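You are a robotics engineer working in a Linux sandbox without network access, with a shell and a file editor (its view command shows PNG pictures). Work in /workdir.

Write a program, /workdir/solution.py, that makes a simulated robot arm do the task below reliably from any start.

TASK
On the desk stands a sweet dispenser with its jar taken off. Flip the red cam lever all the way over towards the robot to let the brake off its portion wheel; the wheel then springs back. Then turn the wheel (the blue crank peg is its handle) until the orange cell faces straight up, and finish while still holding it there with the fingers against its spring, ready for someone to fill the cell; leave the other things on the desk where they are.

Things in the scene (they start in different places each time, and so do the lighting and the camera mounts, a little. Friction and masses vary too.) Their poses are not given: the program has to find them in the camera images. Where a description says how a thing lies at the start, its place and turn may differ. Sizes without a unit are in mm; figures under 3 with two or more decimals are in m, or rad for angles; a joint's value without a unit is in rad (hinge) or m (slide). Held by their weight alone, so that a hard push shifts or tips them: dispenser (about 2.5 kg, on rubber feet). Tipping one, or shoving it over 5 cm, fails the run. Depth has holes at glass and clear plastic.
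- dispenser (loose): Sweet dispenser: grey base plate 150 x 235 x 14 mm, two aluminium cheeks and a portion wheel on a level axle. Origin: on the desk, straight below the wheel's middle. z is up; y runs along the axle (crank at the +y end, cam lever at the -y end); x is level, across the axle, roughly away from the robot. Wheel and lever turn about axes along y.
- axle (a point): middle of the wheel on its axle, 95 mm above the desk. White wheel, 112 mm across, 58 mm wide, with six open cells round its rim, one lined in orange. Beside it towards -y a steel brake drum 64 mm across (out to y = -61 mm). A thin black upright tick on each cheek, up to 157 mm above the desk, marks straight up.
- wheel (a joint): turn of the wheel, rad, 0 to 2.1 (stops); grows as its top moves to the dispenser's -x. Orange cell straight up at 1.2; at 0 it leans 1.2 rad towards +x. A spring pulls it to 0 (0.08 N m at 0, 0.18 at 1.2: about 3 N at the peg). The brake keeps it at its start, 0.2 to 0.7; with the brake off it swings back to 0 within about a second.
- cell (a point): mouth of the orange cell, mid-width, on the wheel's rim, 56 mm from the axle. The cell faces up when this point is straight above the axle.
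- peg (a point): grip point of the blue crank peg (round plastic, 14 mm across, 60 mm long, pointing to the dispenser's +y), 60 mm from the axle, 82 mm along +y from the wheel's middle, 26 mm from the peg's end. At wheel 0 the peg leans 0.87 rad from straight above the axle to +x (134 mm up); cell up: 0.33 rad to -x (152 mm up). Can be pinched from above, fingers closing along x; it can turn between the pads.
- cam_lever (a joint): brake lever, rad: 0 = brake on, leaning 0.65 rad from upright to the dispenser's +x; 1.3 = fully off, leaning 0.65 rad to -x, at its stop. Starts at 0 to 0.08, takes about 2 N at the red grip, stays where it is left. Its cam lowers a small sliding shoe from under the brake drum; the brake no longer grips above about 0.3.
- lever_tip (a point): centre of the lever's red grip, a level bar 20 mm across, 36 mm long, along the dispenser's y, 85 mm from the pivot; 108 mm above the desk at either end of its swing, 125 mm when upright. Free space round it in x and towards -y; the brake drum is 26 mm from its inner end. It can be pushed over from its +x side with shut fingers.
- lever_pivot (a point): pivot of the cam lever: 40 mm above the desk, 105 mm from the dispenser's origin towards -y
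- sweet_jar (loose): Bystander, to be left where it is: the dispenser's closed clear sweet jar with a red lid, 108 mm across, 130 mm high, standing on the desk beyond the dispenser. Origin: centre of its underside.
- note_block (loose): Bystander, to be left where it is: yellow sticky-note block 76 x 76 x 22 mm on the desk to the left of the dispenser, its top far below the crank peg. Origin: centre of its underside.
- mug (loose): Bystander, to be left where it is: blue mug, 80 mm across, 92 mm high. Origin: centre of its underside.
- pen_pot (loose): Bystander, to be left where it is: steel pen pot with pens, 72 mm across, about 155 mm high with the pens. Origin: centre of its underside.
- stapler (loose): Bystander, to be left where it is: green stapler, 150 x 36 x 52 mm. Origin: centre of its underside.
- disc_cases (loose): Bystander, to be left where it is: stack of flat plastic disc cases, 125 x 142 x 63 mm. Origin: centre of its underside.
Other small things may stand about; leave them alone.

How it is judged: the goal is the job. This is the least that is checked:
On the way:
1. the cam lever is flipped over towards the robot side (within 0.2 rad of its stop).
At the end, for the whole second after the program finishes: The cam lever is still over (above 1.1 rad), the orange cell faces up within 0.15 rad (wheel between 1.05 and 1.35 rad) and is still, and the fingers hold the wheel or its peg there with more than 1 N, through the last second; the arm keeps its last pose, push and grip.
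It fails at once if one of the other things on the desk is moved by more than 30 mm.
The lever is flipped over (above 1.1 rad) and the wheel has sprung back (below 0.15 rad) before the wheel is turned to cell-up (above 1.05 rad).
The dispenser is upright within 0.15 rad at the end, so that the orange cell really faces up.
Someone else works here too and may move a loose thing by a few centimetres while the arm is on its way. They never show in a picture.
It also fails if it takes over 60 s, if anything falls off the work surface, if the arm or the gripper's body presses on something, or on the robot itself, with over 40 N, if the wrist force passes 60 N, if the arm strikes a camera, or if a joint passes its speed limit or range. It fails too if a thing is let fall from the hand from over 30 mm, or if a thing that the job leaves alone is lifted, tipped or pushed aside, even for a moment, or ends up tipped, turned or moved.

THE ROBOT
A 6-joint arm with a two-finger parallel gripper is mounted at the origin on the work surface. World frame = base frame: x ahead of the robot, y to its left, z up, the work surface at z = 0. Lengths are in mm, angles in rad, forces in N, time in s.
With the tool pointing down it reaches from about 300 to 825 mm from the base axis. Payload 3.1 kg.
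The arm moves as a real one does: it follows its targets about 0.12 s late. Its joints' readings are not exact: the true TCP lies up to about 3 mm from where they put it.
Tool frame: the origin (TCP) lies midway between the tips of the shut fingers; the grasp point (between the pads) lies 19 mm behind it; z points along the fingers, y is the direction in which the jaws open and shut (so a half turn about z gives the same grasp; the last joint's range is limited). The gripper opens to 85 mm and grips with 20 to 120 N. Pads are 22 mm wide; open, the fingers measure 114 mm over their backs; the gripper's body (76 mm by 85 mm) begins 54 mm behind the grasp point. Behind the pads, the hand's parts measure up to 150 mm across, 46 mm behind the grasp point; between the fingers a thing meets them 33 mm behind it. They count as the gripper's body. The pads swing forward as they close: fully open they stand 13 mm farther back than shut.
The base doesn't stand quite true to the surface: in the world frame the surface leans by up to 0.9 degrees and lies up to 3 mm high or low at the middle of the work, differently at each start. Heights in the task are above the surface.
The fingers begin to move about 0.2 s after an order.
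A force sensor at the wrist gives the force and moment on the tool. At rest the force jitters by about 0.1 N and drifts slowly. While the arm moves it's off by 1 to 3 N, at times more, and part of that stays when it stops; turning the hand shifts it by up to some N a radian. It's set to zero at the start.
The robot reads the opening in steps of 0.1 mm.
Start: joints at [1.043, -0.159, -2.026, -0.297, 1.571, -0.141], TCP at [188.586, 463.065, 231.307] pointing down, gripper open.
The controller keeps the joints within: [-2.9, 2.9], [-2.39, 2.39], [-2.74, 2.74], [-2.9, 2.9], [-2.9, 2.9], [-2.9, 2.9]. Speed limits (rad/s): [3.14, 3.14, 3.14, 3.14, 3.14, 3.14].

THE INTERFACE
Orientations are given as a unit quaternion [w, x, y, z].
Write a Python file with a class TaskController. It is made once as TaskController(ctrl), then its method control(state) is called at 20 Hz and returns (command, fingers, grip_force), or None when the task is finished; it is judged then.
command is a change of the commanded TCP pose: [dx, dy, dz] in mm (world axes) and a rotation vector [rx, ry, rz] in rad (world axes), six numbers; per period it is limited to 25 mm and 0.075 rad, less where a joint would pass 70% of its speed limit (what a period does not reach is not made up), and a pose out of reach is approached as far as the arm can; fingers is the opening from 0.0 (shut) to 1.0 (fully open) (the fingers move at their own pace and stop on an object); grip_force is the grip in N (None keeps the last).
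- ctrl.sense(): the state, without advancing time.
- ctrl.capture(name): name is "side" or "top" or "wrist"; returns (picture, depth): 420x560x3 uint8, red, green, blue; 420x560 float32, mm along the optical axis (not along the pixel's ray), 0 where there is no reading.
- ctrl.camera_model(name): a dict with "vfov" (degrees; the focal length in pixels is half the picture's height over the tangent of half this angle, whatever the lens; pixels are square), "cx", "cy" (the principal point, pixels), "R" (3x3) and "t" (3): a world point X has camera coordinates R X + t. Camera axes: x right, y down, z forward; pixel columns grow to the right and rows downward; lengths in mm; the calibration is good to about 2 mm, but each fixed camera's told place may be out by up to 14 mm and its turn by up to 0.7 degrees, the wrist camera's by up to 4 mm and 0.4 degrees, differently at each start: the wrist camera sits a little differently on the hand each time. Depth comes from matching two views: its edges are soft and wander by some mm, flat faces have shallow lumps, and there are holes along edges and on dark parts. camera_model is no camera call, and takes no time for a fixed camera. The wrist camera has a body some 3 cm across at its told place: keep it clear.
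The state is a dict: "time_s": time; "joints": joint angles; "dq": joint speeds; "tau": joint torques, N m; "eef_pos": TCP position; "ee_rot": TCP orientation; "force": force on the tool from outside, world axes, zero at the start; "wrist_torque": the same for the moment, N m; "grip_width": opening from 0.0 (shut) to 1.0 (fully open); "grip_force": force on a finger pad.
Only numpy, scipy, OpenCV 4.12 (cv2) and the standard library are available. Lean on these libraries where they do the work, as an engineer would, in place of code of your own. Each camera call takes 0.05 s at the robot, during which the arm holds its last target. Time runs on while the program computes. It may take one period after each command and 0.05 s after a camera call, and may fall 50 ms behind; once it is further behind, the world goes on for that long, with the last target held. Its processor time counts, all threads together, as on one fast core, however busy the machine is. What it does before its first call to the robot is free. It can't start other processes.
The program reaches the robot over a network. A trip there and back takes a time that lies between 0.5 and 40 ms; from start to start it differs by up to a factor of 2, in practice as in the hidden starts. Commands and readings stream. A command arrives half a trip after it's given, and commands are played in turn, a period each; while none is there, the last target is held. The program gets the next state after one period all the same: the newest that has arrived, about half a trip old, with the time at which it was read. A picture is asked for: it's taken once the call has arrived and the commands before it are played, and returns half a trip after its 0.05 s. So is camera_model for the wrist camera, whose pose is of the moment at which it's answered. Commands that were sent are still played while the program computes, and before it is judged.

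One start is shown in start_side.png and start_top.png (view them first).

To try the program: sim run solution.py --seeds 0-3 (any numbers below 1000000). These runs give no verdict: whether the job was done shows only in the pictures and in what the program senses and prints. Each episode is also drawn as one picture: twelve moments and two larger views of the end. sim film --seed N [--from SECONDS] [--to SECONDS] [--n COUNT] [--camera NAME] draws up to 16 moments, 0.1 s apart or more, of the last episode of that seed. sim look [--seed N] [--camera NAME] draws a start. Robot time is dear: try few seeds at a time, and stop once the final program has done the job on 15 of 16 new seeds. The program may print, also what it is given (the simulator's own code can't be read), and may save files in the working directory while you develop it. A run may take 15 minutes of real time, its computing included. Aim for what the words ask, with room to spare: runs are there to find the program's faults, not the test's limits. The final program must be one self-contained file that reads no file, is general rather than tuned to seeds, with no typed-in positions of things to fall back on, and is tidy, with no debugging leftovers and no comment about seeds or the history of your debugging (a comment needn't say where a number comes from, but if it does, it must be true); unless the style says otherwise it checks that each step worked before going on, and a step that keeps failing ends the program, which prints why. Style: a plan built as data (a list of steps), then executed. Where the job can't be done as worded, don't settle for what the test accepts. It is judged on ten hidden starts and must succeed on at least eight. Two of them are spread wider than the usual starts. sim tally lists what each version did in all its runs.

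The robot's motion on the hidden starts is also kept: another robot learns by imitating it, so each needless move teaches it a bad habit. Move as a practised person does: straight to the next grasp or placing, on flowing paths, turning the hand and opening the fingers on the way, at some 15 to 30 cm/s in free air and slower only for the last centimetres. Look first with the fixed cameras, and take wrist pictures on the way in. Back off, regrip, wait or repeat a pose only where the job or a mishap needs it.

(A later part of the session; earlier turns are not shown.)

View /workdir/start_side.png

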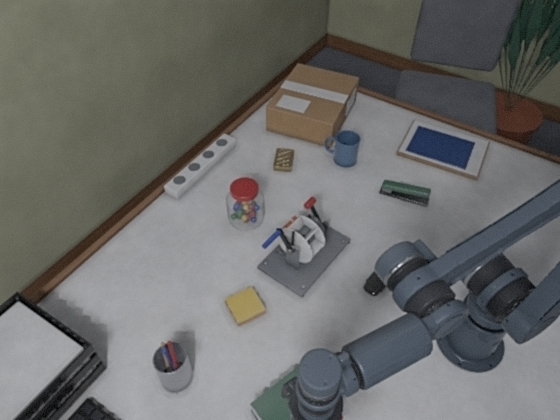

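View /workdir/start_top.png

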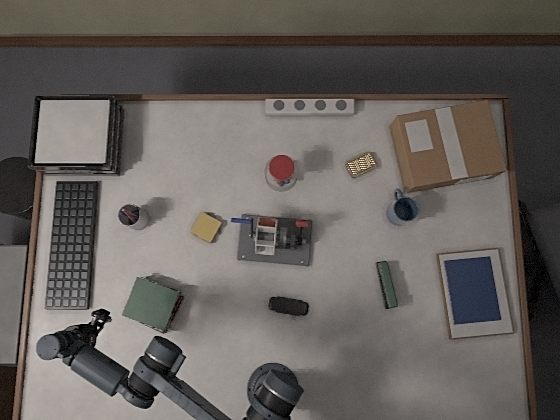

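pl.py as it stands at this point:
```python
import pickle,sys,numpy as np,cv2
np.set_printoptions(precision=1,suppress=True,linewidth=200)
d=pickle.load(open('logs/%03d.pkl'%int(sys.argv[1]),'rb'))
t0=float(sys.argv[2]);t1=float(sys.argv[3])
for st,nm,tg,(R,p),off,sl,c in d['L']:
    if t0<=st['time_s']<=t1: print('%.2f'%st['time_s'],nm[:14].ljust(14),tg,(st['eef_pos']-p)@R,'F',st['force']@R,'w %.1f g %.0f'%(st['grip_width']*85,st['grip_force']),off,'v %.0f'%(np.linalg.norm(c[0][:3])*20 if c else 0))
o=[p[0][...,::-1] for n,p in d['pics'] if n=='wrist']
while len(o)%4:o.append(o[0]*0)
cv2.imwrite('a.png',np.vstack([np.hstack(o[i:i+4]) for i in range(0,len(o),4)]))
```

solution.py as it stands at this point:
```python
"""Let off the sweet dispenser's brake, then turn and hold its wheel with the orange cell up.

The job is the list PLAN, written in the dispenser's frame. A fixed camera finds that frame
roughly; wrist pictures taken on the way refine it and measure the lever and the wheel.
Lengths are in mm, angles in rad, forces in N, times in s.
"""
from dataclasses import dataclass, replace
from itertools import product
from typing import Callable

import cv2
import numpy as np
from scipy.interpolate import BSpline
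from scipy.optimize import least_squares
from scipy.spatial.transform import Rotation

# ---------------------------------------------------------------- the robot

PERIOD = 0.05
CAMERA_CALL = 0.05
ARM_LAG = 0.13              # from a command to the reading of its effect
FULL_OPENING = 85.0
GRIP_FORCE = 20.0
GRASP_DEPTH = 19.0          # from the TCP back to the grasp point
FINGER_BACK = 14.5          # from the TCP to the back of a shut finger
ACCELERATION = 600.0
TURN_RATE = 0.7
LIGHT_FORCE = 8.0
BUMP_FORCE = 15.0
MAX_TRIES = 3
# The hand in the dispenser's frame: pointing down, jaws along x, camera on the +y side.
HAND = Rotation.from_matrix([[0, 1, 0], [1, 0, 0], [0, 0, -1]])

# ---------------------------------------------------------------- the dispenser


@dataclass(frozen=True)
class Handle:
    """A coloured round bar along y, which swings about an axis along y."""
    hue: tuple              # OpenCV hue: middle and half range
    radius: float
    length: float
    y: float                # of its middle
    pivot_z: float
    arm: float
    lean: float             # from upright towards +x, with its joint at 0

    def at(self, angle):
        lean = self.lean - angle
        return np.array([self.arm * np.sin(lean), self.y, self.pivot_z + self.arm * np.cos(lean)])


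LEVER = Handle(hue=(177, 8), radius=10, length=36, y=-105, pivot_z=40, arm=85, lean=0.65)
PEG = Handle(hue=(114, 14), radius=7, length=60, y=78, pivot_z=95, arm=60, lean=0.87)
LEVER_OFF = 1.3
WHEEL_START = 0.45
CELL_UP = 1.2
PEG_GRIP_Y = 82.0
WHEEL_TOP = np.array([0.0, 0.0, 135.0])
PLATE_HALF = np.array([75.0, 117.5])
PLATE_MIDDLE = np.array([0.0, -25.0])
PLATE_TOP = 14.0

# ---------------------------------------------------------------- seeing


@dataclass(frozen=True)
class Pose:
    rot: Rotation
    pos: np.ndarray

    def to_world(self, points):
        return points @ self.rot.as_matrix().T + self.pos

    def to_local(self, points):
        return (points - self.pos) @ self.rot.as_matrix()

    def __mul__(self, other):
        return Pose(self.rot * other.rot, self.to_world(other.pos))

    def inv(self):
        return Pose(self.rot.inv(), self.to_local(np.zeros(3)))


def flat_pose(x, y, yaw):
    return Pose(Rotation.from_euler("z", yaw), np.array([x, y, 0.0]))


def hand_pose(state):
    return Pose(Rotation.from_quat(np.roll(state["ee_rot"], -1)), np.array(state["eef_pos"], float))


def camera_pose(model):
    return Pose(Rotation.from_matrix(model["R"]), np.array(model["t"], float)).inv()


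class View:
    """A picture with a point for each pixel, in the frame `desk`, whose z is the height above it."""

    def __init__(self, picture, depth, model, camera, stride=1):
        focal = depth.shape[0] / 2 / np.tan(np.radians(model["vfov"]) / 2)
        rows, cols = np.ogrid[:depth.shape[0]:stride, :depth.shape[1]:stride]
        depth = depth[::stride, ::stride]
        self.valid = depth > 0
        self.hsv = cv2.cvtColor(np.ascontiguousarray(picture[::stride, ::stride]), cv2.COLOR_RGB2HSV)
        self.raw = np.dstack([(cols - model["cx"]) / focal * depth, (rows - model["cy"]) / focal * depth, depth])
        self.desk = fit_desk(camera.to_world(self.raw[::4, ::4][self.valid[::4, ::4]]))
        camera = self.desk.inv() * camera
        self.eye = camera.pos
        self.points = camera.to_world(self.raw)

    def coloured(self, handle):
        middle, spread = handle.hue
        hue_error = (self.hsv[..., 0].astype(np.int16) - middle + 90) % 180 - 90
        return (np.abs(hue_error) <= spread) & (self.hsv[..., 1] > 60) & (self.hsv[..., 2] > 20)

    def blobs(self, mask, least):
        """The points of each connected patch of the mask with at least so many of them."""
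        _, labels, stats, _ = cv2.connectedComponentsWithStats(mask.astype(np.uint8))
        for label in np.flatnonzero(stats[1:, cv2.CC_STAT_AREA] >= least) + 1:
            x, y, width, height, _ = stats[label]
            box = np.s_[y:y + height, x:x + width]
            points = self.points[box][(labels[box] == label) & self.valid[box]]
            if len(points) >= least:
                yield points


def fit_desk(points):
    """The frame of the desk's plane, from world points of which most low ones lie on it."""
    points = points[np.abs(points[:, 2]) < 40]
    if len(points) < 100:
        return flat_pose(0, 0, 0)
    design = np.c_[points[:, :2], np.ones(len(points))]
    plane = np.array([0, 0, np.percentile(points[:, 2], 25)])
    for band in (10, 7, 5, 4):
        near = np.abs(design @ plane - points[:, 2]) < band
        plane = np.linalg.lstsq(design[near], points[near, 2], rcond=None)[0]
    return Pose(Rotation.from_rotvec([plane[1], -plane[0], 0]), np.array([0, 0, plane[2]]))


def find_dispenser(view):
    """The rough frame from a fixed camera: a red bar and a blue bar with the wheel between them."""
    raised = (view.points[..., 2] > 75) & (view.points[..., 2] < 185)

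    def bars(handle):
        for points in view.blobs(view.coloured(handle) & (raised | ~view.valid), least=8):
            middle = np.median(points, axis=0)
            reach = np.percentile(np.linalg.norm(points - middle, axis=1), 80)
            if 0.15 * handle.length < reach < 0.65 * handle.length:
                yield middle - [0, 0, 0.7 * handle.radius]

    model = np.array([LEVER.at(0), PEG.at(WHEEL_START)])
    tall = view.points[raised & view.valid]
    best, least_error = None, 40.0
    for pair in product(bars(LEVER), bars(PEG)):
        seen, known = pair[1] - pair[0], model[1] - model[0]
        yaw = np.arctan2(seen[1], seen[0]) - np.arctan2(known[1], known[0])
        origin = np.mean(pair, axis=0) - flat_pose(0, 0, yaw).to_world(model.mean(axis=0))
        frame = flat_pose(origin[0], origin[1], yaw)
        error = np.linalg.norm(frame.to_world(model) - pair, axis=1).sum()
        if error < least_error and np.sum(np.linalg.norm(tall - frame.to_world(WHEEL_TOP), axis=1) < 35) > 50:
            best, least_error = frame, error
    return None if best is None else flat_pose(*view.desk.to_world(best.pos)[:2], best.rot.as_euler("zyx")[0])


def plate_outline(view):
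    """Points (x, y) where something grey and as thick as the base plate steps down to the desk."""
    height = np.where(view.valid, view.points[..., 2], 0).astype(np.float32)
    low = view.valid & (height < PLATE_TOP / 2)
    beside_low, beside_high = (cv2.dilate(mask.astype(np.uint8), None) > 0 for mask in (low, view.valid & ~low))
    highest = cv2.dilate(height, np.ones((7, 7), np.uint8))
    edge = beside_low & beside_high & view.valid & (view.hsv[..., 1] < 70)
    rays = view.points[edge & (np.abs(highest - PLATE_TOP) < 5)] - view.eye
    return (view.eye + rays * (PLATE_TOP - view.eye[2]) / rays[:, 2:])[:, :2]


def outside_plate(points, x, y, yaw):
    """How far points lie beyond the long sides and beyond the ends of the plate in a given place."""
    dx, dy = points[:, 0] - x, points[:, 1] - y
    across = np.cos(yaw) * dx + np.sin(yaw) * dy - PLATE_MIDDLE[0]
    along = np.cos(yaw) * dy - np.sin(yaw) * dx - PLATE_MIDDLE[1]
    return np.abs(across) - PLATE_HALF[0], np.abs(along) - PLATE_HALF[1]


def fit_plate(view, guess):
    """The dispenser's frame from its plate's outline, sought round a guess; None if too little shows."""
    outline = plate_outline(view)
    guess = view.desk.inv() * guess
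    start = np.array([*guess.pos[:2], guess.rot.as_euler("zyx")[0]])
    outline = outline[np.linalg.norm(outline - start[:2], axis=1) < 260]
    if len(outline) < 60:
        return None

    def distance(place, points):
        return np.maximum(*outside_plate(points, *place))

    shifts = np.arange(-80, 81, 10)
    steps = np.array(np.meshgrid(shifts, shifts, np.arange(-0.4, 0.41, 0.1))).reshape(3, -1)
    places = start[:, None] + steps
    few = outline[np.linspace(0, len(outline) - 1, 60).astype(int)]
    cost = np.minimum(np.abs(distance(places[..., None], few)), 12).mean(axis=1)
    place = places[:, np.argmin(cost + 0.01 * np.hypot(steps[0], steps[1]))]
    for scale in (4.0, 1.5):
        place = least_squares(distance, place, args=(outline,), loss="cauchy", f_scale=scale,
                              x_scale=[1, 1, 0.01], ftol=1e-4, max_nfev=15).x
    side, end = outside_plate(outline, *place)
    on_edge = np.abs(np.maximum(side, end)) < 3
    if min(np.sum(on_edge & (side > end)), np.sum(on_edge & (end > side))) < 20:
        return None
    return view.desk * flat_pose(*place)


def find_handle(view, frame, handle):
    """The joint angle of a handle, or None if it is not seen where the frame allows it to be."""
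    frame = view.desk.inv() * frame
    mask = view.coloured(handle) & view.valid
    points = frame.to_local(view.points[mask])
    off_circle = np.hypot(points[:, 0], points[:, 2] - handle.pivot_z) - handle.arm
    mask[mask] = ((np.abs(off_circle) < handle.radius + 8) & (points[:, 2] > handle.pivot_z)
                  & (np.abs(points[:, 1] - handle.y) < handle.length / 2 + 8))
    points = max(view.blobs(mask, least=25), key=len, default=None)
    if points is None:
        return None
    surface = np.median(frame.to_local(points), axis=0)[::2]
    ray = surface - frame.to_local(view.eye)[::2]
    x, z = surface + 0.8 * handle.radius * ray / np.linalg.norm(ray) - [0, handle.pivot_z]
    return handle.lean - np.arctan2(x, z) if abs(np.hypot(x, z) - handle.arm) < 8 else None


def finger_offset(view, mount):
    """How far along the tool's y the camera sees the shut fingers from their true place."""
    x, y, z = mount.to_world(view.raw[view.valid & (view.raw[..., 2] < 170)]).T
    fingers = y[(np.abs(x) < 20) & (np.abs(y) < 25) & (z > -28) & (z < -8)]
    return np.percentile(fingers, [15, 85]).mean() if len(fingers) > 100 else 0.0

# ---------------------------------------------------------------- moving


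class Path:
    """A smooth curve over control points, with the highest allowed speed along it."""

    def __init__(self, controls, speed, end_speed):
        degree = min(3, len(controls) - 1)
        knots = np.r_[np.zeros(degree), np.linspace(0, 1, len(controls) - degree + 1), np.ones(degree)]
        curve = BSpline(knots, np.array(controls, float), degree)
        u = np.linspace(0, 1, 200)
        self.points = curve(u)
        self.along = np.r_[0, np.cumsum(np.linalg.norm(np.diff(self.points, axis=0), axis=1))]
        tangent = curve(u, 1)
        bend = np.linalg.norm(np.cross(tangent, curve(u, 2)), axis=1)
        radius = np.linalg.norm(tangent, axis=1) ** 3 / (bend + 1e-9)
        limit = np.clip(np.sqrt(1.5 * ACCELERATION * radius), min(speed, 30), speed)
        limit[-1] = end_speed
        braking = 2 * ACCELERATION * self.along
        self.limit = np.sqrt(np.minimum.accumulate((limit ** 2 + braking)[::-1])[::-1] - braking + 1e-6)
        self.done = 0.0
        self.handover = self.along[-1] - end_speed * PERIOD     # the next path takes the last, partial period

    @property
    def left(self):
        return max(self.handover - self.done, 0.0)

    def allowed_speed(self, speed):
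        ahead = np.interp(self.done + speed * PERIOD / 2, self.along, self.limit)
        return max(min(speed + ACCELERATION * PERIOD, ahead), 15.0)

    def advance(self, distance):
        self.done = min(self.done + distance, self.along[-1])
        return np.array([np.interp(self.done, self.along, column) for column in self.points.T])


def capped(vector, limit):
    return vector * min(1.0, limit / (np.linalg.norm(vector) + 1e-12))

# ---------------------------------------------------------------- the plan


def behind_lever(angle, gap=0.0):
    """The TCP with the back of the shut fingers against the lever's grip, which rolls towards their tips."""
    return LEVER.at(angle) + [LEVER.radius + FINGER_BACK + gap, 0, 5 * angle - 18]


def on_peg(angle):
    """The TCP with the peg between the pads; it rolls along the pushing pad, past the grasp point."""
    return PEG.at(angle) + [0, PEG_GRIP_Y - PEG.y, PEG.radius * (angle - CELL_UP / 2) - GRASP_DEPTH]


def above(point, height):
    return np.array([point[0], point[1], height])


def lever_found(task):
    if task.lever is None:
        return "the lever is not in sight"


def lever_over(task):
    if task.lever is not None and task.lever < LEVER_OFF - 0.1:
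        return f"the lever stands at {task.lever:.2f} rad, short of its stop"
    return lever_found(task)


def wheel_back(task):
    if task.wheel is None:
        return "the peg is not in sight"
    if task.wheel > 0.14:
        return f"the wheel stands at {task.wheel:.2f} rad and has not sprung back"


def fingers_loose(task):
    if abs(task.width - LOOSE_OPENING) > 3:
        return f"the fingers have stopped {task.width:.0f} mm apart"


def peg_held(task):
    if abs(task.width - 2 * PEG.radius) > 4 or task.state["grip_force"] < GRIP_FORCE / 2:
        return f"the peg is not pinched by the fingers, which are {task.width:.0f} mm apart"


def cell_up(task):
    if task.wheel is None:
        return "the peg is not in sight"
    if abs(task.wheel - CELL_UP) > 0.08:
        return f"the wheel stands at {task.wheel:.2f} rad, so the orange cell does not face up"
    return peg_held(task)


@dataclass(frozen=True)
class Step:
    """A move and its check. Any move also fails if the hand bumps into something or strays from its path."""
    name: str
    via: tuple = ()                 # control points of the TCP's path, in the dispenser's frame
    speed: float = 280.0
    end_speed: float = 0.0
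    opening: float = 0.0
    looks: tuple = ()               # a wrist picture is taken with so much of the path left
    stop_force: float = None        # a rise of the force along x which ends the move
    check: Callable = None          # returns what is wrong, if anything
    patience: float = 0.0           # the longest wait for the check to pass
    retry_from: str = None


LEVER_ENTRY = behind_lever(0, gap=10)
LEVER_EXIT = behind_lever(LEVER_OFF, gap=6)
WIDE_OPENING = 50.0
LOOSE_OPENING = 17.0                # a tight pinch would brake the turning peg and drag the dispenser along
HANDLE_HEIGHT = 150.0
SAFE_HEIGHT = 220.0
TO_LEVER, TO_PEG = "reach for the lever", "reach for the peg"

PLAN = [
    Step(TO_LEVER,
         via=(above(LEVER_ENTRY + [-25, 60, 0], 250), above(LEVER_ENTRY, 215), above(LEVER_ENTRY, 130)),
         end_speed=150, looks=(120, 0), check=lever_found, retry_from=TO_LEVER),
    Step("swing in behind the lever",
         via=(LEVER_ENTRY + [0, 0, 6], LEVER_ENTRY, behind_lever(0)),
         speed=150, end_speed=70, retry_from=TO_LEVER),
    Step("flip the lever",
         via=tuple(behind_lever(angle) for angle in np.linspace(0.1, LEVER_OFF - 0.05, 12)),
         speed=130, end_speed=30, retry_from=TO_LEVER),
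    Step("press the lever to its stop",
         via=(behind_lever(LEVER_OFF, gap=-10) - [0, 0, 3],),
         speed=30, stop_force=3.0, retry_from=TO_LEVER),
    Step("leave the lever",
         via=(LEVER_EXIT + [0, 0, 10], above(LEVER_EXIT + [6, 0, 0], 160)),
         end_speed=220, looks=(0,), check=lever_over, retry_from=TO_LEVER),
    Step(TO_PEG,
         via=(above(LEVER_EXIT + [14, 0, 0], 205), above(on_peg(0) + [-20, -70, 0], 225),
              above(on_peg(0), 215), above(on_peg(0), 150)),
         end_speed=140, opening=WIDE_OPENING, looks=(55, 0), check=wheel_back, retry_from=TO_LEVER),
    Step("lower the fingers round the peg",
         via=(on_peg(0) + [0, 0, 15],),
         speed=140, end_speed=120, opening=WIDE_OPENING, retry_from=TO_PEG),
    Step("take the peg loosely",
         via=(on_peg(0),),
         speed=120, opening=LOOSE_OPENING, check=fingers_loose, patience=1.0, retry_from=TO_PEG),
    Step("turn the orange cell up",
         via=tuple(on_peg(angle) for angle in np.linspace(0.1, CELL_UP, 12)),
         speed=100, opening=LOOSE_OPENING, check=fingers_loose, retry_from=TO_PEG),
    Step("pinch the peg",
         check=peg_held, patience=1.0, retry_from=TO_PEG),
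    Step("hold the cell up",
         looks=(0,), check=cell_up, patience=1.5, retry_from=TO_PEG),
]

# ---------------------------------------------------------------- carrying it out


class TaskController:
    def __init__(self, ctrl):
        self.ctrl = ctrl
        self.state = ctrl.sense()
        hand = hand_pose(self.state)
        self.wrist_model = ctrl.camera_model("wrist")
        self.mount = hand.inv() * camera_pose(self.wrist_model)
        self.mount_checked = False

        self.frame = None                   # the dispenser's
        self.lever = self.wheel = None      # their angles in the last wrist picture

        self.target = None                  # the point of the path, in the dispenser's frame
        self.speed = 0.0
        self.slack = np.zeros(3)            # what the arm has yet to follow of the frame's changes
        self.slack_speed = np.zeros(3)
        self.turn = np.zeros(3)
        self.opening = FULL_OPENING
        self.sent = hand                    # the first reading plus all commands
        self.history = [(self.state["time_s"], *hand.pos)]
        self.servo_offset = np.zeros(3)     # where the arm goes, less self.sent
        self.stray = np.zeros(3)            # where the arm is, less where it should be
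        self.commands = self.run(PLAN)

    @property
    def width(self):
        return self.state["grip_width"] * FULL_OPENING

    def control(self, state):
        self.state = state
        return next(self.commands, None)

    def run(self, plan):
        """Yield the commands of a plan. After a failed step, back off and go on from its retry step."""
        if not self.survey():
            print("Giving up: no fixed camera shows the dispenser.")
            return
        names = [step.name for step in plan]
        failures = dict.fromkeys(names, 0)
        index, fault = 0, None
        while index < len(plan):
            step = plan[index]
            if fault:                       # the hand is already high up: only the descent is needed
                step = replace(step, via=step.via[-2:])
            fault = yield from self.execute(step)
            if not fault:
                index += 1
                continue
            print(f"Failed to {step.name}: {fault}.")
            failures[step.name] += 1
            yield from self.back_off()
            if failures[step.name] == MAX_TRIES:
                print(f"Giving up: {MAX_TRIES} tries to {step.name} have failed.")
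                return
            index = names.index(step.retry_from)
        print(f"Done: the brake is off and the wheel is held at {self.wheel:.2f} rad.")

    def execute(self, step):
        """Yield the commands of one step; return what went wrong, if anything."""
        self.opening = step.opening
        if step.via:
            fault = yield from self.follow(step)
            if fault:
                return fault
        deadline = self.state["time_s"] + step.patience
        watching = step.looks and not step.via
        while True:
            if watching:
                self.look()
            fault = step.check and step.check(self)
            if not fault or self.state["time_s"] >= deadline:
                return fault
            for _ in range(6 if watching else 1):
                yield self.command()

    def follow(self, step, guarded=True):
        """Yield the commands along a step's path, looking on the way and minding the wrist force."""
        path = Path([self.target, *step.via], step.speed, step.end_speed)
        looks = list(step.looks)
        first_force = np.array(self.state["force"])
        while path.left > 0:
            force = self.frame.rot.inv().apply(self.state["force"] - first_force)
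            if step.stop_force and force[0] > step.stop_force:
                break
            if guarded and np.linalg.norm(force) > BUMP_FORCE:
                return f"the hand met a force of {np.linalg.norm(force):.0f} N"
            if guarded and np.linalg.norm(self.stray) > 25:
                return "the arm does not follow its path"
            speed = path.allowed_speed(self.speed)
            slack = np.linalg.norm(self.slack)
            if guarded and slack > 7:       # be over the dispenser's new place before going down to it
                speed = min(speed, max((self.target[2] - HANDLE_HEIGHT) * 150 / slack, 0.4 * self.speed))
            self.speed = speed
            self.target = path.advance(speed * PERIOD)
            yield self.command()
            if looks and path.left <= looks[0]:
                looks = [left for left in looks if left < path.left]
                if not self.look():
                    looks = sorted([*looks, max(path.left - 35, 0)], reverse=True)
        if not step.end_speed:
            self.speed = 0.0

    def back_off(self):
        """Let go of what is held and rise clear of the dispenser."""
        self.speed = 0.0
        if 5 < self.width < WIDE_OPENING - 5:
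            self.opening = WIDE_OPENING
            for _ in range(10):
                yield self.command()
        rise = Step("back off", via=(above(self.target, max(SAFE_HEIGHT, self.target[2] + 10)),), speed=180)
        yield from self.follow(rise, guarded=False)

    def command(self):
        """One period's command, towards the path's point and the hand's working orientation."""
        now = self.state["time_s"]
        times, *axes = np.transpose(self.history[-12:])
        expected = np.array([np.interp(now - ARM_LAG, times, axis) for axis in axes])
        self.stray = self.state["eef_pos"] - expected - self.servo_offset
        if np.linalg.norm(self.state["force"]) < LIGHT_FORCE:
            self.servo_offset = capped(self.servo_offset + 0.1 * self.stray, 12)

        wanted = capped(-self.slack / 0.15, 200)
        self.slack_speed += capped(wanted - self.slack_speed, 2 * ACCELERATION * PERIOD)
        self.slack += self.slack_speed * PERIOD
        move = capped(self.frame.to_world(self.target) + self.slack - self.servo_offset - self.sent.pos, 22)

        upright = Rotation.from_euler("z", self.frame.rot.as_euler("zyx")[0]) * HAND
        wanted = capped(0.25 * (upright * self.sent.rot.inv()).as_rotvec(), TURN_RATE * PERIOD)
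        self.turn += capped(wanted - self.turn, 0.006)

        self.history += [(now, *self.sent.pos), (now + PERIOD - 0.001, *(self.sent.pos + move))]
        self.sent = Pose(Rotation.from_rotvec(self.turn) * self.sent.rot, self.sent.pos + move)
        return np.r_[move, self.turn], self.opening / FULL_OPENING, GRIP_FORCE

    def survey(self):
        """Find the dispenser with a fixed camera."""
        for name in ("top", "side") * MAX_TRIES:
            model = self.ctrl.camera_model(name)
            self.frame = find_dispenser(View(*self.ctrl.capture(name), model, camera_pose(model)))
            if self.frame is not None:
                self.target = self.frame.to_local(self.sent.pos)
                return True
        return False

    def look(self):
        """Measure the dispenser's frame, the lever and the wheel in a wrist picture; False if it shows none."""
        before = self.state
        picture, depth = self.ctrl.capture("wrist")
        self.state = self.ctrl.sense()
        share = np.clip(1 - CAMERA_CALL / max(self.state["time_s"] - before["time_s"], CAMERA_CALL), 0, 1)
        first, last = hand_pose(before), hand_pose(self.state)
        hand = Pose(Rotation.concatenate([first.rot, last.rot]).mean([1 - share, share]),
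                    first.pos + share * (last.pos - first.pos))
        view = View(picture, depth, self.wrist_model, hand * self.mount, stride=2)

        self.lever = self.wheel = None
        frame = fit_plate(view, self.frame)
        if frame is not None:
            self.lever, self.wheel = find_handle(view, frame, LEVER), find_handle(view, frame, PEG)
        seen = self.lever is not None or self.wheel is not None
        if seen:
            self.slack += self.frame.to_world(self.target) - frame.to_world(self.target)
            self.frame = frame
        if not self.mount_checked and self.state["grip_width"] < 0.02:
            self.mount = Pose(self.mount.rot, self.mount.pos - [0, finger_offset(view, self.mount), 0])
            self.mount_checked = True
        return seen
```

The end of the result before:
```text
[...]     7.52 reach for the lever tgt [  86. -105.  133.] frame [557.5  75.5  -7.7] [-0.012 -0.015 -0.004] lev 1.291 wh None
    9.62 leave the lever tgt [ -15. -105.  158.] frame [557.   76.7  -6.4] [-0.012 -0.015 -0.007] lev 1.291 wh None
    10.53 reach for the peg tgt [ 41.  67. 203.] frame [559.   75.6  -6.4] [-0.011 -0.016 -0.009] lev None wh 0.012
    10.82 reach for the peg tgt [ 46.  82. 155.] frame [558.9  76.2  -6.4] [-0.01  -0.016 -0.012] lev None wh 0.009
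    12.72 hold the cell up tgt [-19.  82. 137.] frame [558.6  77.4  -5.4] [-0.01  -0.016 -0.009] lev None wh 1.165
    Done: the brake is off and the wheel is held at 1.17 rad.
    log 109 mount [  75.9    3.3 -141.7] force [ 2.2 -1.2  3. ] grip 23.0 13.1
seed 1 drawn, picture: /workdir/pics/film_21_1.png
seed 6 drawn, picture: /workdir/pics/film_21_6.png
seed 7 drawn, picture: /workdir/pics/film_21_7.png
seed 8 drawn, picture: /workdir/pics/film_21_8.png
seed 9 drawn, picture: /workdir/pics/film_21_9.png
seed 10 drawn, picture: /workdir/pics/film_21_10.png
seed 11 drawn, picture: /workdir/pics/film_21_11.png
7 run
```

```bash
cd /workdir; python3 pl.py 109 5.5 6.5; python3 pl.py 627 4.3 5.1;python3 pl.py 627 6.6 9; python3 - <<'E'
import pickle,glob,numpy as np
for f in sorted(glob.glob('logs/*.pkl'))[1:]:
    L=pickle.load(open(f,'rb'))['L']; F=np.array([l[0]['force'] for l in L]); n=np.linalg.norm(F,axis=1)
    print(f,[(round(L[i][0]['time_s'],2),L[i][1][:9],round(n[i])) for i in np.flatnonzero(n>7)])
E
```

```text
5.51 reach for the  [ 22.4  -0.6 217.5] [ 10.2 -47.6 212.8] F [0.9 0.2 0.4] w 43.0 g 0 [-0.2  1.7  2.1] v 278
5.56 reach for the  [ 26.2  12.9 218. ] [ 13.8 -34.5 215.1] F [0.4 0.6 0.7] w 49.4 g 0 [-0.1  1.8  2.2] v 278
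5.61 reach for the  [ 30.   26.3 217.7] [ 17.5 -21.3 216.7] F [-1.  -0.   0.5] w 50.0 g 0 [-0.1  1.8  2.3] v 279
5.66 reach for the  [ 33.7  39.3 216.2] [ 21.2  -8.  217.7] F [-0.3  0.3 -1.4] w 50.0 g 0 [0.  1.9 2.4] v 269
5.71 reach for the  [ 36.9  50.4 213.1] [ 25.1   5.3 218.1] F [-1.1 -1.4 -0.3] w 50.0 g 0 [0.1 1.9 2.4] v 238
5.76 reach for the  [ 39.4  59.4 208.6] [ 28.9  18.6 217.9] F [-0.4 -1.6  0.8] w 50.0 g 0 [0.2 1.9 2.4] v 209
5.81 reach for the  [ 41.5  66.7 202.5] [ 31.9  31.2 216.2] F [ 0.4 -1.   0.7] w 50.0 g 0 [0.2 1.9 2.3] v 193
5.86 reach for the  [ 43.2  72.5 194.8] [ 31.8  44.1 212.5] F [ 0.4 -0.7  1.4] w 50.0 g 0 [-0.   1.9  2. ] v 191
5.97 reach for the  [ 43.2  72.5 196.3] [ 33.6  67.7 202.9] F [-3.3 13.1 -1.8] w 50.0 g 0 [-0.   1.9  2. ] v 32
6.02 reach for the  [ 43.2  72.5 199.3] [ 36.9  69.6 200.7] F [0.4 0.1 0.6] w 50.0 g 0 [-0.2  2.1  1.8] v 64
6.07 reach for the  [ 43.2  72.5 203.8] [ 38.8  70.7 197.4] F [ 0.3  0.  -0.3] w 50.0 g 0 [-0.4  2.2  1.6] v 94
6.12 reach for the  [ 43.2  72.5 209.8] [ 39.8  71.4 196.2] F [-0.3 -0.2 -1.7] w 50.0 g 0 [-0.5  2.   1.8] v 118
6.17 reach for the  [ 43.2  72.5 214.5] [ 42.   71.9 199.6] F [-0.1 -0.1 -0.4] w 50.0 g 0 [-0.5  1.9  2. ] v 89
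6.22 reach for the  [ 43.2  72.5 217.6] [ 43.9  72.1 203.8] F [0.9 0.7 1.3] w 50.0 g 0 [-0.4  1.8  2.2] v 57
6.27 reach for the  [ 43.2  72.5 219.2] [ 43.9  71.9 206.3] F [ 0.1 -0.1 -0.8] w 50.0 g 0 [-0.3  1.8  2.2] v 33
6.32 reach for the  [ 43.2  72.5 219.9] [ 43.9  71.8 209.8] F [ 0.1 -0.3 -0.6] w 50.0 g 0 [-0.2  1.7  2. ] v 20
6.37 reach for the  [ 43.2  72.5 220. ] [ 44.3  71.8 213.6] F [-0.  -0.5  0.4] w 50.0 g 0 [-0.1  1.6  1.8] v 6
6.42 reach for the  [ 43.5  71.1 220. ] [ 44.3  71.9 216.3] F [ 0.1  0.1 -0. ] w 50.0 g 0 [0.  1.6 1.6] v 29
6.47 reach for the  [ 44.2  68.2 219.9] [ 44.1  72.1 217.8] F [-0.3  0.1 -0.1] w 50.0 g 0 [0.1 1.5 1.5] v 59
4.31 press the leve [ -24.6 -105.    98. ] [ -14.8 -101.9  101.3] F [1.9 0.2 1.1] w -0.0 g 1 [2.  3.6 2.3] v 32
4.36 press the leve [ -26.  -105.    97.4] [ -18.2 -101.9   99.7] F [1.8 0.4 1.7] w -0.0 g 1 [2.2 3.9 2.2] v 33
4.41 press the leve [ -27.4 -105.    96.9] [ -20.6 -101.9   98.8] F [ 2.6  0.5 -0.8] w -0.0 g 1 [2.3 4.1 2.2] v 33
4.46 press the leve [ -28.8 -105.    96.3] [ -22.6 -101.8   97.9] F [ 4.  -0.1 -3.8] w -0.0 g 2 [2.3 4.4 2.2] v 32
4.51 press the leve [ -30.2 -105.    95.8] [ -24.5 -101.8   97.1] F [ 4.8  0.8 -4.9] w -0.0 g 2 [2.3 4.7 2.1] v 31
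4.56 press the leve [ -31.6 -105.    95.3] [ -25.9 -101.8   97.1] F [ 4.6  0.2 -4. ] w -0.0 g 2 [2.3 4.9 2.1] v 31
4.61 press the leve [ -33.  -105.    94.7] [ -27.1 -102.1   97.5] F [ 4.8  1.7 -3.4] w -0.0 g 2 [2.4 5.2 2.2] v 32
4.66 leave the leve [ -32.  -105.    95.8] [ -28.3 -103.    97.7] F [ 5.8  1.5 -3.9] w -0.0 g 3 [2.4 5.3 2.4] v 27
4.71 leave the leve [ -30.1 -105.    98.2] [ -29.4 -103.2   97.7] F [ 7.1  3.  -3.9] w -0.0 g 3 [2.4 5.3 2.4] v 60
4.76 leave the leve [ -27.9 -105.   102. ] [ -30.1 -103.6   97.8] F [ 6.7  4.1 -5. ] w -0.0 g 3 [2.4 5.3 2.4] v 90
4.81 leave the leve [ -25.5 -105.   107.5] [ -30.1 -104.    98.2] F [ 3.8  2.4 -2.5] w -0.0 g 2 [2.7 5.4 2.7] v 113
4.86 leave the leve [ -23.1 -105.   114.6] [ -30.2 -104.5   98.7] F [ 4.1  2.3 -3.2] w -0.0 g 2 [2.7 5.5 2.8] v 146
4.91 leave the leve [ -20.8 -105.   123.3] [ -29.8 -105.5  100.7] F [-0.7  0.3 -1.8] w -0.0 g 0 [2.7 5.4 2.9] v 180
4.96 leave the leve [ -18.7 -105.   133.6] [ -27.4 -106.6  106.2] F [-0.9 -0.6 -0.9] w 0.0 g 0 [2.6 5.3 3. ] v 207
5.01 leave the leve [ -16.8 -105.   145.5] [ -24.7 -107.4  113.7] F [-0.3 -0.1  0.1] w 0.0 g 0 [2.7 5.  3.3] v 234
5.06 leave the leve [ -15.2 -105.   157.5] [ -22.3 -108.   122.2] F [-0.9  0.3 -0.5] w 0.0 g 0 [2.7 4.8 3.7] v 236
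6.62 take the peg l [ 45.9  82.  116.3] [ 46.2  86.3 136.6] F [-0.   0.6 -1. ] w 50.0 g 0 [ 6.  -1.2  7.1] v 92
6.67 take the peg l [ 45.9  82.  113.1] [ 45.7  87.4 129.7] F [-0.5  0.2  0.1] w 50.0 g 0 [ 5.9 -0.7  6.9] v 62
6.72 take the peg l [ 45.9  82.  111.4] [ 45.6  87.3 123.7] F [-0.7 -1.3  0.4] w 50.0 g 0 [ 5.9 -0.3  6.9] v 35
6.77 take the peg l [ 45.9  82.  110.6] [ 45.2  86.8 118.3] F [ 0.  -0.3 -0.2] w 50.0 g 0 [5.8 0.  6.8] v 16
6.82 take the peg l [ 45.9  82.  110.5] [ 44.8  86.5 114.2] F [ 0.2  0.2 -1.6] w 44.2 g 0 [5.6 0.3 6.8] v 7
6.87 take the peg l [ 45.9  82.  110.5] [ 44.6  86.6 111.8] F [ 0.5  0.4 -0.6] w 36.8 g 0 [5.5 0.7 6.7] v 8
6.92 take the peg l [ 45.9  82.  110.5] [ 44.6  86.7 110.7] F [-0.2  0.4 -0.5] w 29.4 g 0 [5.3 1.  6.7] v 8
6.97 take the peg l [ 45.9  82.  110.5] [ 44.7  86.6 110.4] F [0.1 0.2 0.2] w 21.8 g 0 [5.2 1.4 6.7] v 8
7.02 turn the orang [ 44.9  82.  111.7] [ 44.7  86.5 110.2] F [0.3 0.1 0.1] w 17.2 g 0 [5.1 1.7 6.7] v 30
7.07 turn the orang [ 43.  82. 114.] [ 44.7  86.3 110.1] F [0.4 0.1 0.1] w 17.1 g 0 [4.9 2.1 6.6] v 60
7.12 turn the orang [ 40.   82.  117.3] [ 44.5  85.8 109.7] F [0.2 0.9 0.8] w 17.1 g 0 [4.8 2.3 6.6] v 90
7.17 turn the orang [ 36.4  82.  120.8] [ 44.1  85.8 109.6] F [8.  3.9 3.7] w 17.1 g 4 [4.8 2.3 6.6] v 100
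7.22 turn the orang [ 32.6  82.  124.1] [ 42.9  85.8 111.2] F [9.  4.5 2.9] w 17.1 g 4 [4.8 2.3 6.6] v 100
7.27 turn the orang [ 28.6  82.  127. ] [ 40.7  85.7 114. ] F [7.4 4.3 2.4] w 17.1 g 3 [4.8 2.3 6.6] v 100
7.32 turn the orang [ 24.4  82.  129.7] [ 37.9  85.7 117.2] F [6.3 5.  2.3] w 17.1 g 3 [4.8 2.3 6.6] v 100
7.37 turn the orang [ 19.9  82.  132. ] [ 34.4  85.7 120.6] F [5.8 6.5 3.1] w 17.1 g 3 [4.8 2.3 6.6] v 100
7.42 turn the orang [ 15.4  82.  134. ] [ 30.6  85.4 123.7] F [6.2 7.2 2.9] w 17.1 g 3 [4.8 2.3 6.6] v 100
7.47 turn the orang [ 10.6  82.  135.6] [ 26.6  84.8 126.4] F [6.3 6.8 4. ] w 17.1 g 3 [4.8 2.3 6.6] v 100
7.52 turn the orang [  5.8  82.  136.8] [ 22.3  84.3 128.8] F [5.8 6.4 4. ] w 17.1 g 3 [4.8 2.3 6.6] v 100
7.57 turn the orang [  0.9  82.  137.7] [ 17.6  83.9 131. ] F [5.2 5.6 3.6] w 17.1 g 3 [4.8 2.3 6.6] v 100
7.62 turn the orang [ -4.1  82.  138.1] [ 12.6  82.9 132.4] F [5.1 3.7 3.6] w 17.1 g 3 [4.7 2.4 6.4] v 99
7.67 turn the orang [ -9.1  82.  138.1] [  7.6  82.4 133.5] F [4.8 2.1 4.2] w 17.1 g 2 [4.6 2.4 6.1] v 98
7.72 turn the orang [-14.   82.  137.8] [  2.7  82.1 134.3] F [4.8 3.4 3.9] w 17.1 g 2 [4.5 2.4 5.9] v 95
7.77 turn the orang [-17.   82.  137.3] [ -2.3  81.7 134.8] F [4.4 2.3 4.1] w 17.1 g 2 [4.4 2.4 5.6] v 59
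7.82 turn the orang [-18.7  82.  137.1] [ -7.2  81.7 135. ] F [3.3 3.4 4.3] w 17.1 g 2 [4.3 2.3 5.4] v 32
7.87 turn the orang [-19.4  82.  137. ] [-11.5  81.7 135. ] F [3.1 3.3 2.9] w 17.1 g 2 [4.3 2.3 5.1] v 15
7.92 turn the orang [-19.4  82.  137. ] [-14.9  81.7 134.8] F [2.6 2.5 2.7] w 17.1 g 2 [4.3 2.3 4.9] v 5
7.97 pinch the peg  [-19.4  82.  137. ] [-17.4  81.8 134.5] F [3.5 2.4 1.4] w 17.1 g 2 [4.4 2.3 4.7] v 4
8.02 pinch the peg  [-19.4  82.  137. ] [-18.9  81.8 134.4] F [3.2 2.1 0.3] w 17.1 g 2 [4.4 2.2 4.5] v 4
8.07 pinch the peg  [-19.4  82.  137. ] [-19.7  81.7 134.3] F [ 3.4  2.4 -1.9] w 17.1 g 2 [4.3 2.2 4.3] v 4
8.12 pinch the peg  [-19.4  82.  137. ] [-20.1  81.7 134.3] F [ 4.   1.9 -3.4] w 17.1 g 2 [4.3 2.2 4.1] v 4
8.17 pinch the peg  [-19.4  82.  137. ] [-20.3  81.7 134.4] F [ 4.1  1.4 -4.3] w 17.1 g 2 [4.2 2.1 3.9] v 4
8.22 hold the cell  [-19.4  82.  137. ] [-19.9  80.4 134.6] F [ 5.5  1.2 -7. ] w 13.1 g 23 [4.2 2.1 3.9] v 0
logs/001.pkl [(4.76, 'leave the', 8)]
logs/002.pkl [(3.56, 'flip the ', 9), (4.66, 'leave the', 7), (4.71, 'leave the', 9), (4.76, 'leave the', 9), (5.41, 'reach for', 9), (7.17, 'turn the ', 10), (7.22, 'turn the ', 10), (7.27, 'turn the ', 9), (7.32, 'turn the ', 8), (7.37, 'turn the ', 9), (7.42, 'turn the ', 10), (7.47, 'turn the ', 10), (7.52, 'turn the ', 10), (7.57, 'turn the ', 8), (7.62, 'turn the ', 7), (7.72, 'turn the ', 7), (8.22, 'hold the ', 9)]
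logs/003.pkl [(4.81, 'leave the', 9), (4.86, 'leave the', 8), (4.91, 'leave the', 8), (4.96, 'leave the', 7), (6.21, 'reach for', 7)]
logs/004.pkl [(4.76, 'leave the', 11), (4.81, 'leave the', 10), (4.86, 'leave the', 9), (4.91, 'leave the', 10), (4.96, 'leave the', 9)]
logs/109.pkl [(4.51, 'leave the', 7), (5.97, 'reach for', 14), (7.17, 'reach for', 9)]
logs/116.pkl [(4.71, 'leave the', 8), (4.76, 'leave the', 7)]
logs/211.pkl [(2.96, 'reach for', 9), (4.96, 'leave the', 7)]
logs/627.pkl [(3.56, 'flip the ', 9), (4.66, 'leave the', 7), (4.71, 'leave the', 9), (4.76, 'leave the', 9), (5.41, 'reach for', 9), (7.17, 'turn the ', 10), (7.22, 'turn the ', 10), (7.27, 'turn the ', 9), (7.32, 'turn the ', 8), (7.37, 'turn the ', 9), (7.42, 'turn the ', 10), (7.47, 'turn the ', 10), (7.52, 'turn the ', 10), (7.57, 'turn the ', 8), (7.62, 'turn the ', 7), (7.72, 'turn the ', 7), (8.22, 'hold the ', 9)]
logs/784.pkl [(4.96, 'leave the', 9), (5.01, 'leave the', 7)]
logs/805.pkl [(3.97, 'flip the ', 10), (4.02, 'flip the ', 10), (4.72, 'leave the', 9), (4.77, 'leave the', 8), (4.82, 'leave the', 8)]
logs/838.pkl [(2.31, 'reach for', 13), (4.11, 'leave the', 10), (4.16, 'leave the', 7), (4.21, 'leave the', 7), (4.26, 'leave the', 9), (4.31, 'leave the', 7)]
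```

```bash
cd /workdir; python3 - <<'E'
s=open('solution.py').read()
def rep(a,b):
    global s
    assert s.count(a)==1,a
    s=s.replace(a,b)
rep("from dataclasses","from collections import deque\nfrom dataclasses")
rep('''        self.state = state
        return next''','''        self.state = state
        self.forces.append(np.array(state["force"]))
        return next''')
rep('''        hand = hand_pose(self.state)
        self.wrist''','''        self.forces = deque(maxlen=3)
        hand = hand_pose(self.state)
        self.wrist''')
rep('''    def control(self''','''    @property
    def force(self):
        """The wrist force, without the single-reading spikes of a moving arm."""
        return np.median(self.forces, axis=0)

    def control(self''')
rep('first_force = np.array(self.state["force"])','first_force = self.force')
rep('self.state["force"] - first_force','self.force - first_force')
rep('np.linalg.norm(self.state["force"]) < LIGHT','np.linalg.norm(self.force) < LIGHT')
rep("check=wheel_back, retry_from=TO_LEVER","check=wheel_back, retry_from=TO_PEG")
rep("speed=130, end_speed=30,","speed=130, end_speed=22,")
rep("speed=30, stop_force=3.0","speed=22, stop_force=3.0")
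rep("gap=-10) - [0, 0, 3]","gap=-9) - [0, 0, 2]")
open('solution.py','w').write(s)
E
cat > diff.py <<'E'
import pickle,sys,numpy as np,cv2
from solution import *
o=[];z=[]
for k in sys.argv[1:]:
    d=pickle.load(open('logs/%03d.pkl'%int(k),'rb'))
    a=d['pics'][0][1][0];(b,dp),m=d['ex']['top']
    g=[cv2.cvtColor(x,cv2.COLOR_RGB2GRAY) for x in(a,b)]
    v=View(b,dp,m,camera_pose(m));R,p=d['L'][-1][3]
    X=m['R']@(p+[0,0,130])+m['t'];f=210/np.tan(np.radians(m['vfov']/2));u,w=int(f*X[0]/X[2]+m['cx']),int(f*X[1]/X[2]+m['cy'])
    im=np.dstack([g[0],g[0],g[1]])[70:350,40:520].copy()
    cv2.putText(im,k,(5,20),0,.7,(0,255,255),2)
    o.append(np.hstack([im,cv2.resize(b[w-35:w+35,u-25:u+55,::-1],(320,280),interpolation=cv2.INTER_CUBIC)]))
if len(o)%2:o.append(o[0]*0)
cv2.imwrite('b.png',np.vstack([np.hstack(o[i:i+2]) for i in range(0,len(o),2)]))
E
python3 diff.py 1 3 4 627 805 116 838 784 211 109
```

View /workdir/b.png

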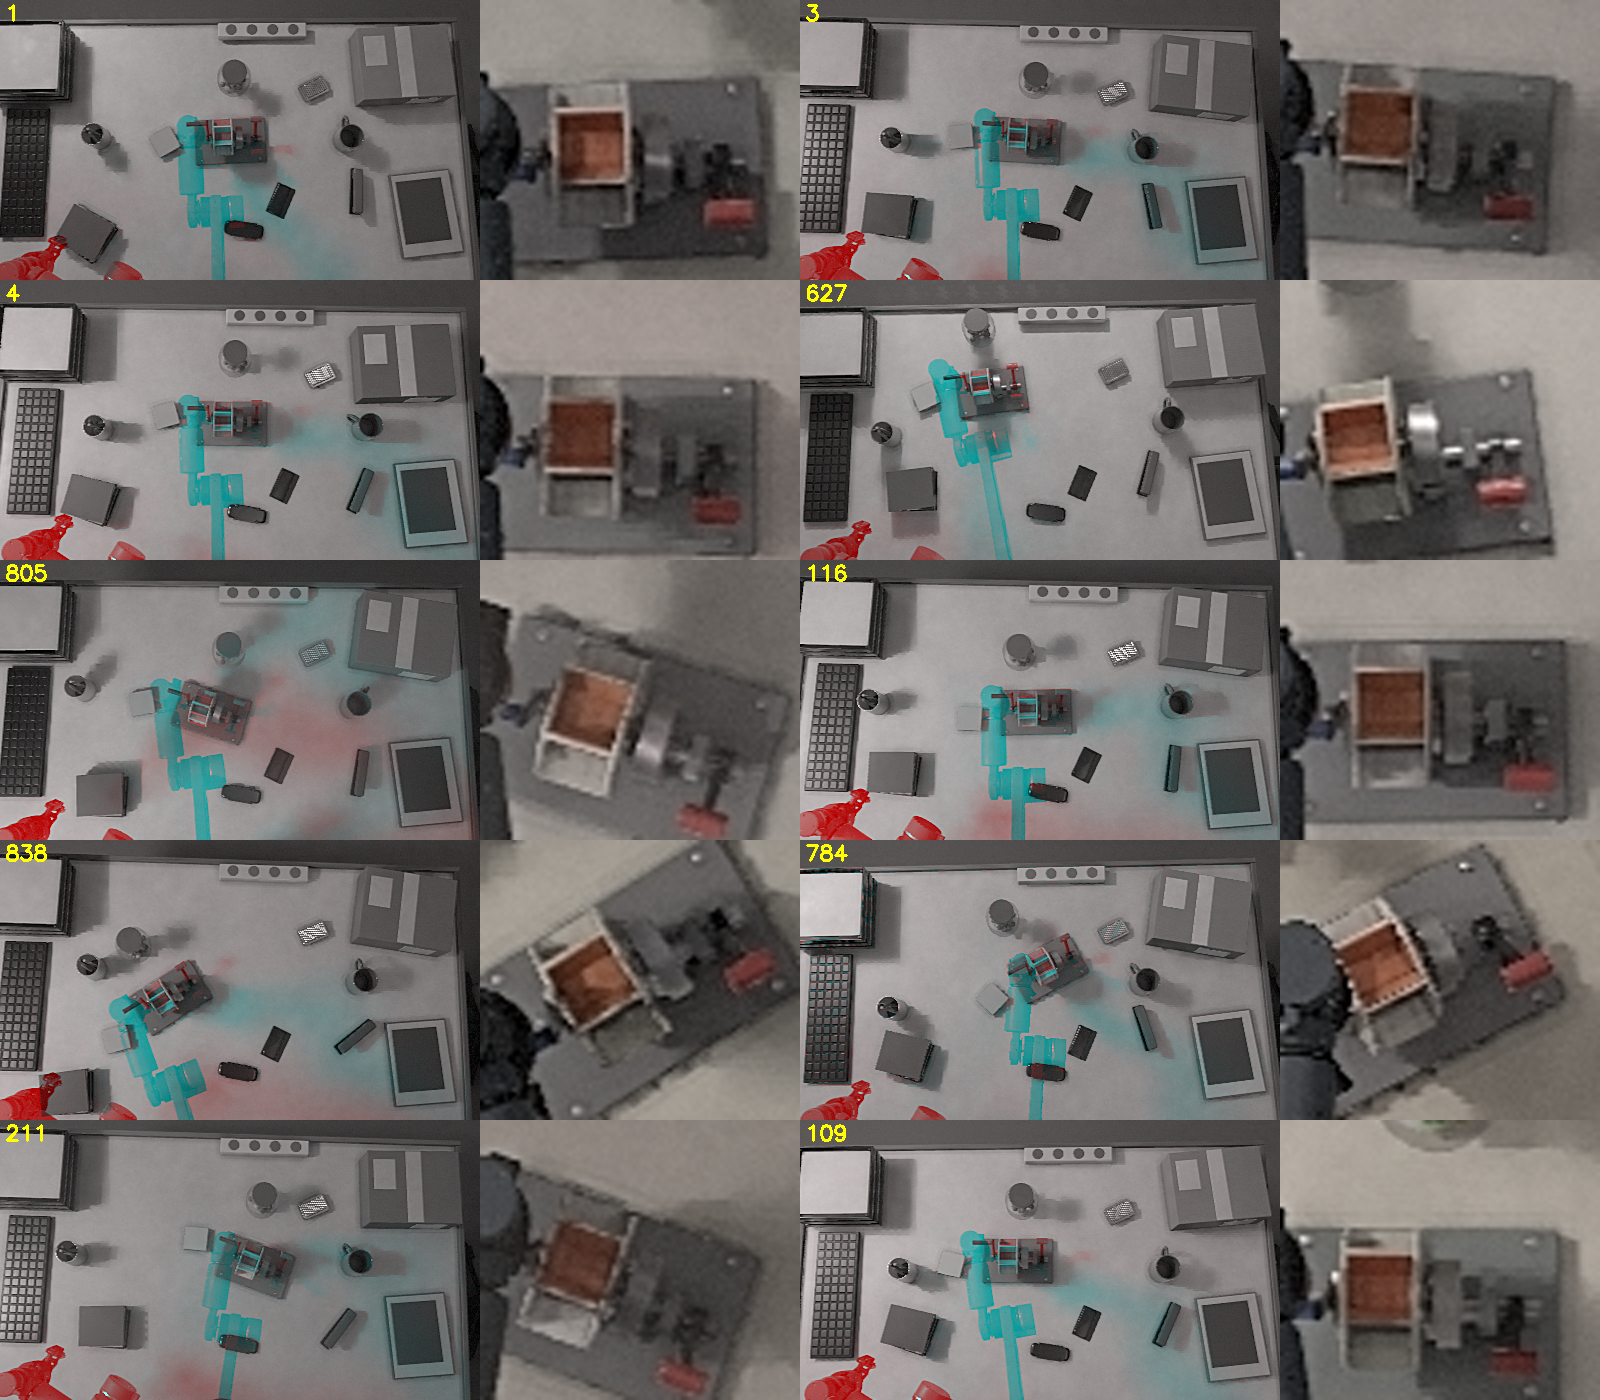

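```bash
cd /workdir; cat > rob.py <<'E'
import pickle,glob,time,numpy as np,collections
from solution import *
rng=np.random.default_rng(0);C=collections.Counter();T=[]
P=lambda t:Pose(Rotation.from_matrix(t[0]),t[1])
def light(im):
    g=rng.uniform(.55,1.5)*rng.uniform(.9,1.1,3);return np.clip(im*g,0,255).astype('u1')
for f in sorted(glob.glob('logs/*.pkl'))[1:]:
    d=pickle.load(open(f,'rb'));W=[p for n,p in d['pics'] if n=='wrist']
    for i,((b,a,fr,mt),(im,dp)) in enumerate(zip(d['looks'],W)):
        cam=hand_pose(b)*P(mt);v=View(im,dp,d['model'],cam,2);F=fit_plate(v,P(fr));ref=[find_handle(v,F,h) for h in(LEVER,PEG)]
        for j in range(8):
            t=time.process_time();v=View(light(im),dp,d['model'],cam,2)
            G=fit_plate(v,F*flat_pose(*rng.uniform(-55,55,2),rng.uniform(-.3,.3)))
            if G is None: C[i,'none']+=1;continue
            r=[find_handle(v,G,h) for h in(LEVER,PEG)];T.append(time.process_time()-t)
            if np.linalg.norm(G.pos-F.pos)>3: C[i,'wrong','rejected' if r==[None,None] else 'ACCEPTED']+=1
            elif any(x is not None and (y is None or abs(x-y)>.04) for x,y in zip(ref,r)): C[i,'handle']+=1
            else: C[i,'ok']+=1
    (im,dp),m=d['pics'][0][1],d['ex']['top'][1];F=find_dispenser(View(im,dp,m,camera_pose(m)))
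    for j in range(12):
        G=find_dispenser(View(light(im),dp,m,camera_pose(m)))
        C[-1,'none' if G is None else 'ok' if np.linalg.norm(G.pos-F.pos)<15 else 'wrong']+=1
for k in sorted(C):print(k,C[k])
print(np.mean(T),np.max(T))
E
python3 rob.py
cat > inj.txt <<'E'
_D=TaskController
class TaskController(_D):
    n=0
    def look(s):
        ok=super().look(); s.n+=1
        if s.n in INJ:
            f=s.frame*flat_pose(*INJ[s.n]); s.slack+=s.frame.to_world(s.target)-f.to_world(s.target); s.frame=f; print('inject',INJ[s.n])
        return ok
E
(cat solution.py tail.txt inj.txt; echo "INJ={1:(-30,28,.12),4:(25,-25,-.1)}") > i1.py
(cat solution.py tail.txt inj.txt; echo "INJ={2:(0,-42,0),8:(0,45,0)}") > i2.py
sim run i1.py --seeds 12; sim run i2.py --seeds 13
```

```text
seed 12: ran (10.52 s)
  peaks (forces smoothed over 0.04 s; joint_speed as a share of its limit): {'wrist_N': 10.87, 'joint_speed': 0.23}
  printed:
    survey [580. 113.   0.] [ 0.    0.   -0.47]
    2.30 reach for the lever tgt [ 28. -65. 213.] frame [576.5 101.8   2.7] [-0.009 -0.012 -0.393] lev 0.022 wh 0.365
    inject (-30, 28, 0.12)
    2.86 reach for the lever tgt [  86. -105.  130.] frame [575.9 104.6   2.3] [-0.01  -0.012 -0.388] lev 0.065 wh None
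    5.51 leave the lever tgt [ -15. -105.  158.] frame [574.9 105.6   2.5] [-0.01  -0.012 -0.416] lev 1.285 wh None
    6.41 reach for the peg tgt [ 41.  67. 203.] frame [574.  103.6   2.7] [-0.008 -0.013 -0.409] lev None wh 0.004
    inject (25, -25, -0.1)
    6.76 reach for the peg tgt [ 46.  82. 155.] frame [574.7 104.3   2.6] [-0.008 -0.012 -0.407] lev None wh 0.01
    9.06 hold the cell up tgt [-19.  82. 137.] frame [575.5 105.7   2.9] [-0.007 -0.013 -0.405] lev None wh 1.189
    Done: the brake is off and the wheel is held at 1.19 rad.
    log 880 mount [  75.9    4.4 -141.7] force [ 2.5 -0.1  4.1] grip 23.3 12.9
seed 12 drawn, picture: /workdir/pics/film_22_12.png
1 run
seed 13: ran (19.08 s)
  peaks (forces smoothed over 0.04 s; joint_speed as a share of its limit): {'wrist_N': 7.31, 'joint_speed': 0.23}
  printed:
    survey [615.  11.   0.] [ 0.    0.   -0.34]
    2.71 reach for the lever tgt [ 34. -61. 209.] frame [599.   -4.2   3.3] [ 0.001  0.002 -0.204] lev 0.073 wh 0.223
    3.21 reach for the lever tgt [  86. -105.  136.] frame [595.4  -0.    2.3] [ 0.001  0.003 -0.192] lev 0.081 wh None
    inject (0, -42, 0)
    6.01 leave the lever tgt [ -15. -105.  156.] frame [594.9  -0.3   2.8] [ 0.     0.003 -0.196] lev 0.089 wh None
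    Failed to leave the lever: the lever stands at 0.09 rad, short of its stop.
    7.06 reach for the lever tgt [  16. -105.  216.] frame [595.3   0.    3.5] [ 0.001  0.002 -0.189] lev 0.087 wh None
    7.62 reach for the lever tgt [  86. -105.  134.] frame [595.4  -0.3   2.3] [ 0.001  0.003 -0.197] lev 0.079 wh None
    9.92 leave the lever tgt [ -15. -105.  158.] frame [594.3   1.1   3. ] [-0.     0.003 -0.222] lev 1.287 wh None
    10.82 reach for the peg tgt [ 41.  67. 203.] frame [595.9   0.9   2.3] [ 0.002  0.002 -0.207] lev None wh -0.005
    11.12 reach for the peg tgt [ 46.  82. 155.] frame [595.5  -0.5   2.8] [ 0.002  0.001 -0.213] lev None wh -0.003
    inject (0, 45, 0)
    Failed to pinch the peg: the peg is not pinched by the fingers, which are 0 mm apart.
    15.38 reach for the peg tgt [ 29.  82. 201.] frame [597.9   0.3   3.3] [ 0.003  0.001 -0.206] lev None wh -0.001
    15.72 reach for the peg tgt [ 46.  82. 154.] frame [596.1   0.5   2.7] [ 0.002  0.001 -0.217] lev None wh 0.007
    17.62 hold the cell up tgt [-19.  82. 137.] frame [595.1   0.5   3. ] [ 0.003  0.001 -0.209] lev None wh 1.166
    Done: the brake is off and the wheel is held at 1.17 rad.
    log 644 mount [  75.9    2.1 -141.7] force [ 1.9 -4.9  2. ] grip 23.0 12.9
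seed 13 drawn, picture: /workdir/pics/film_23_13.png
1 run
Traceback (most recent call last):
  File "/workdir/rob.py", line 22, in <module>
    C[-1,'none' if G is None else 'ok' if np.linalg.norm(G.pos-F.pos)<15 else 'wrong']+=1
                                                               ^^^^^
AttributeError: 'NoneType' object has no attribute 'pos'
```

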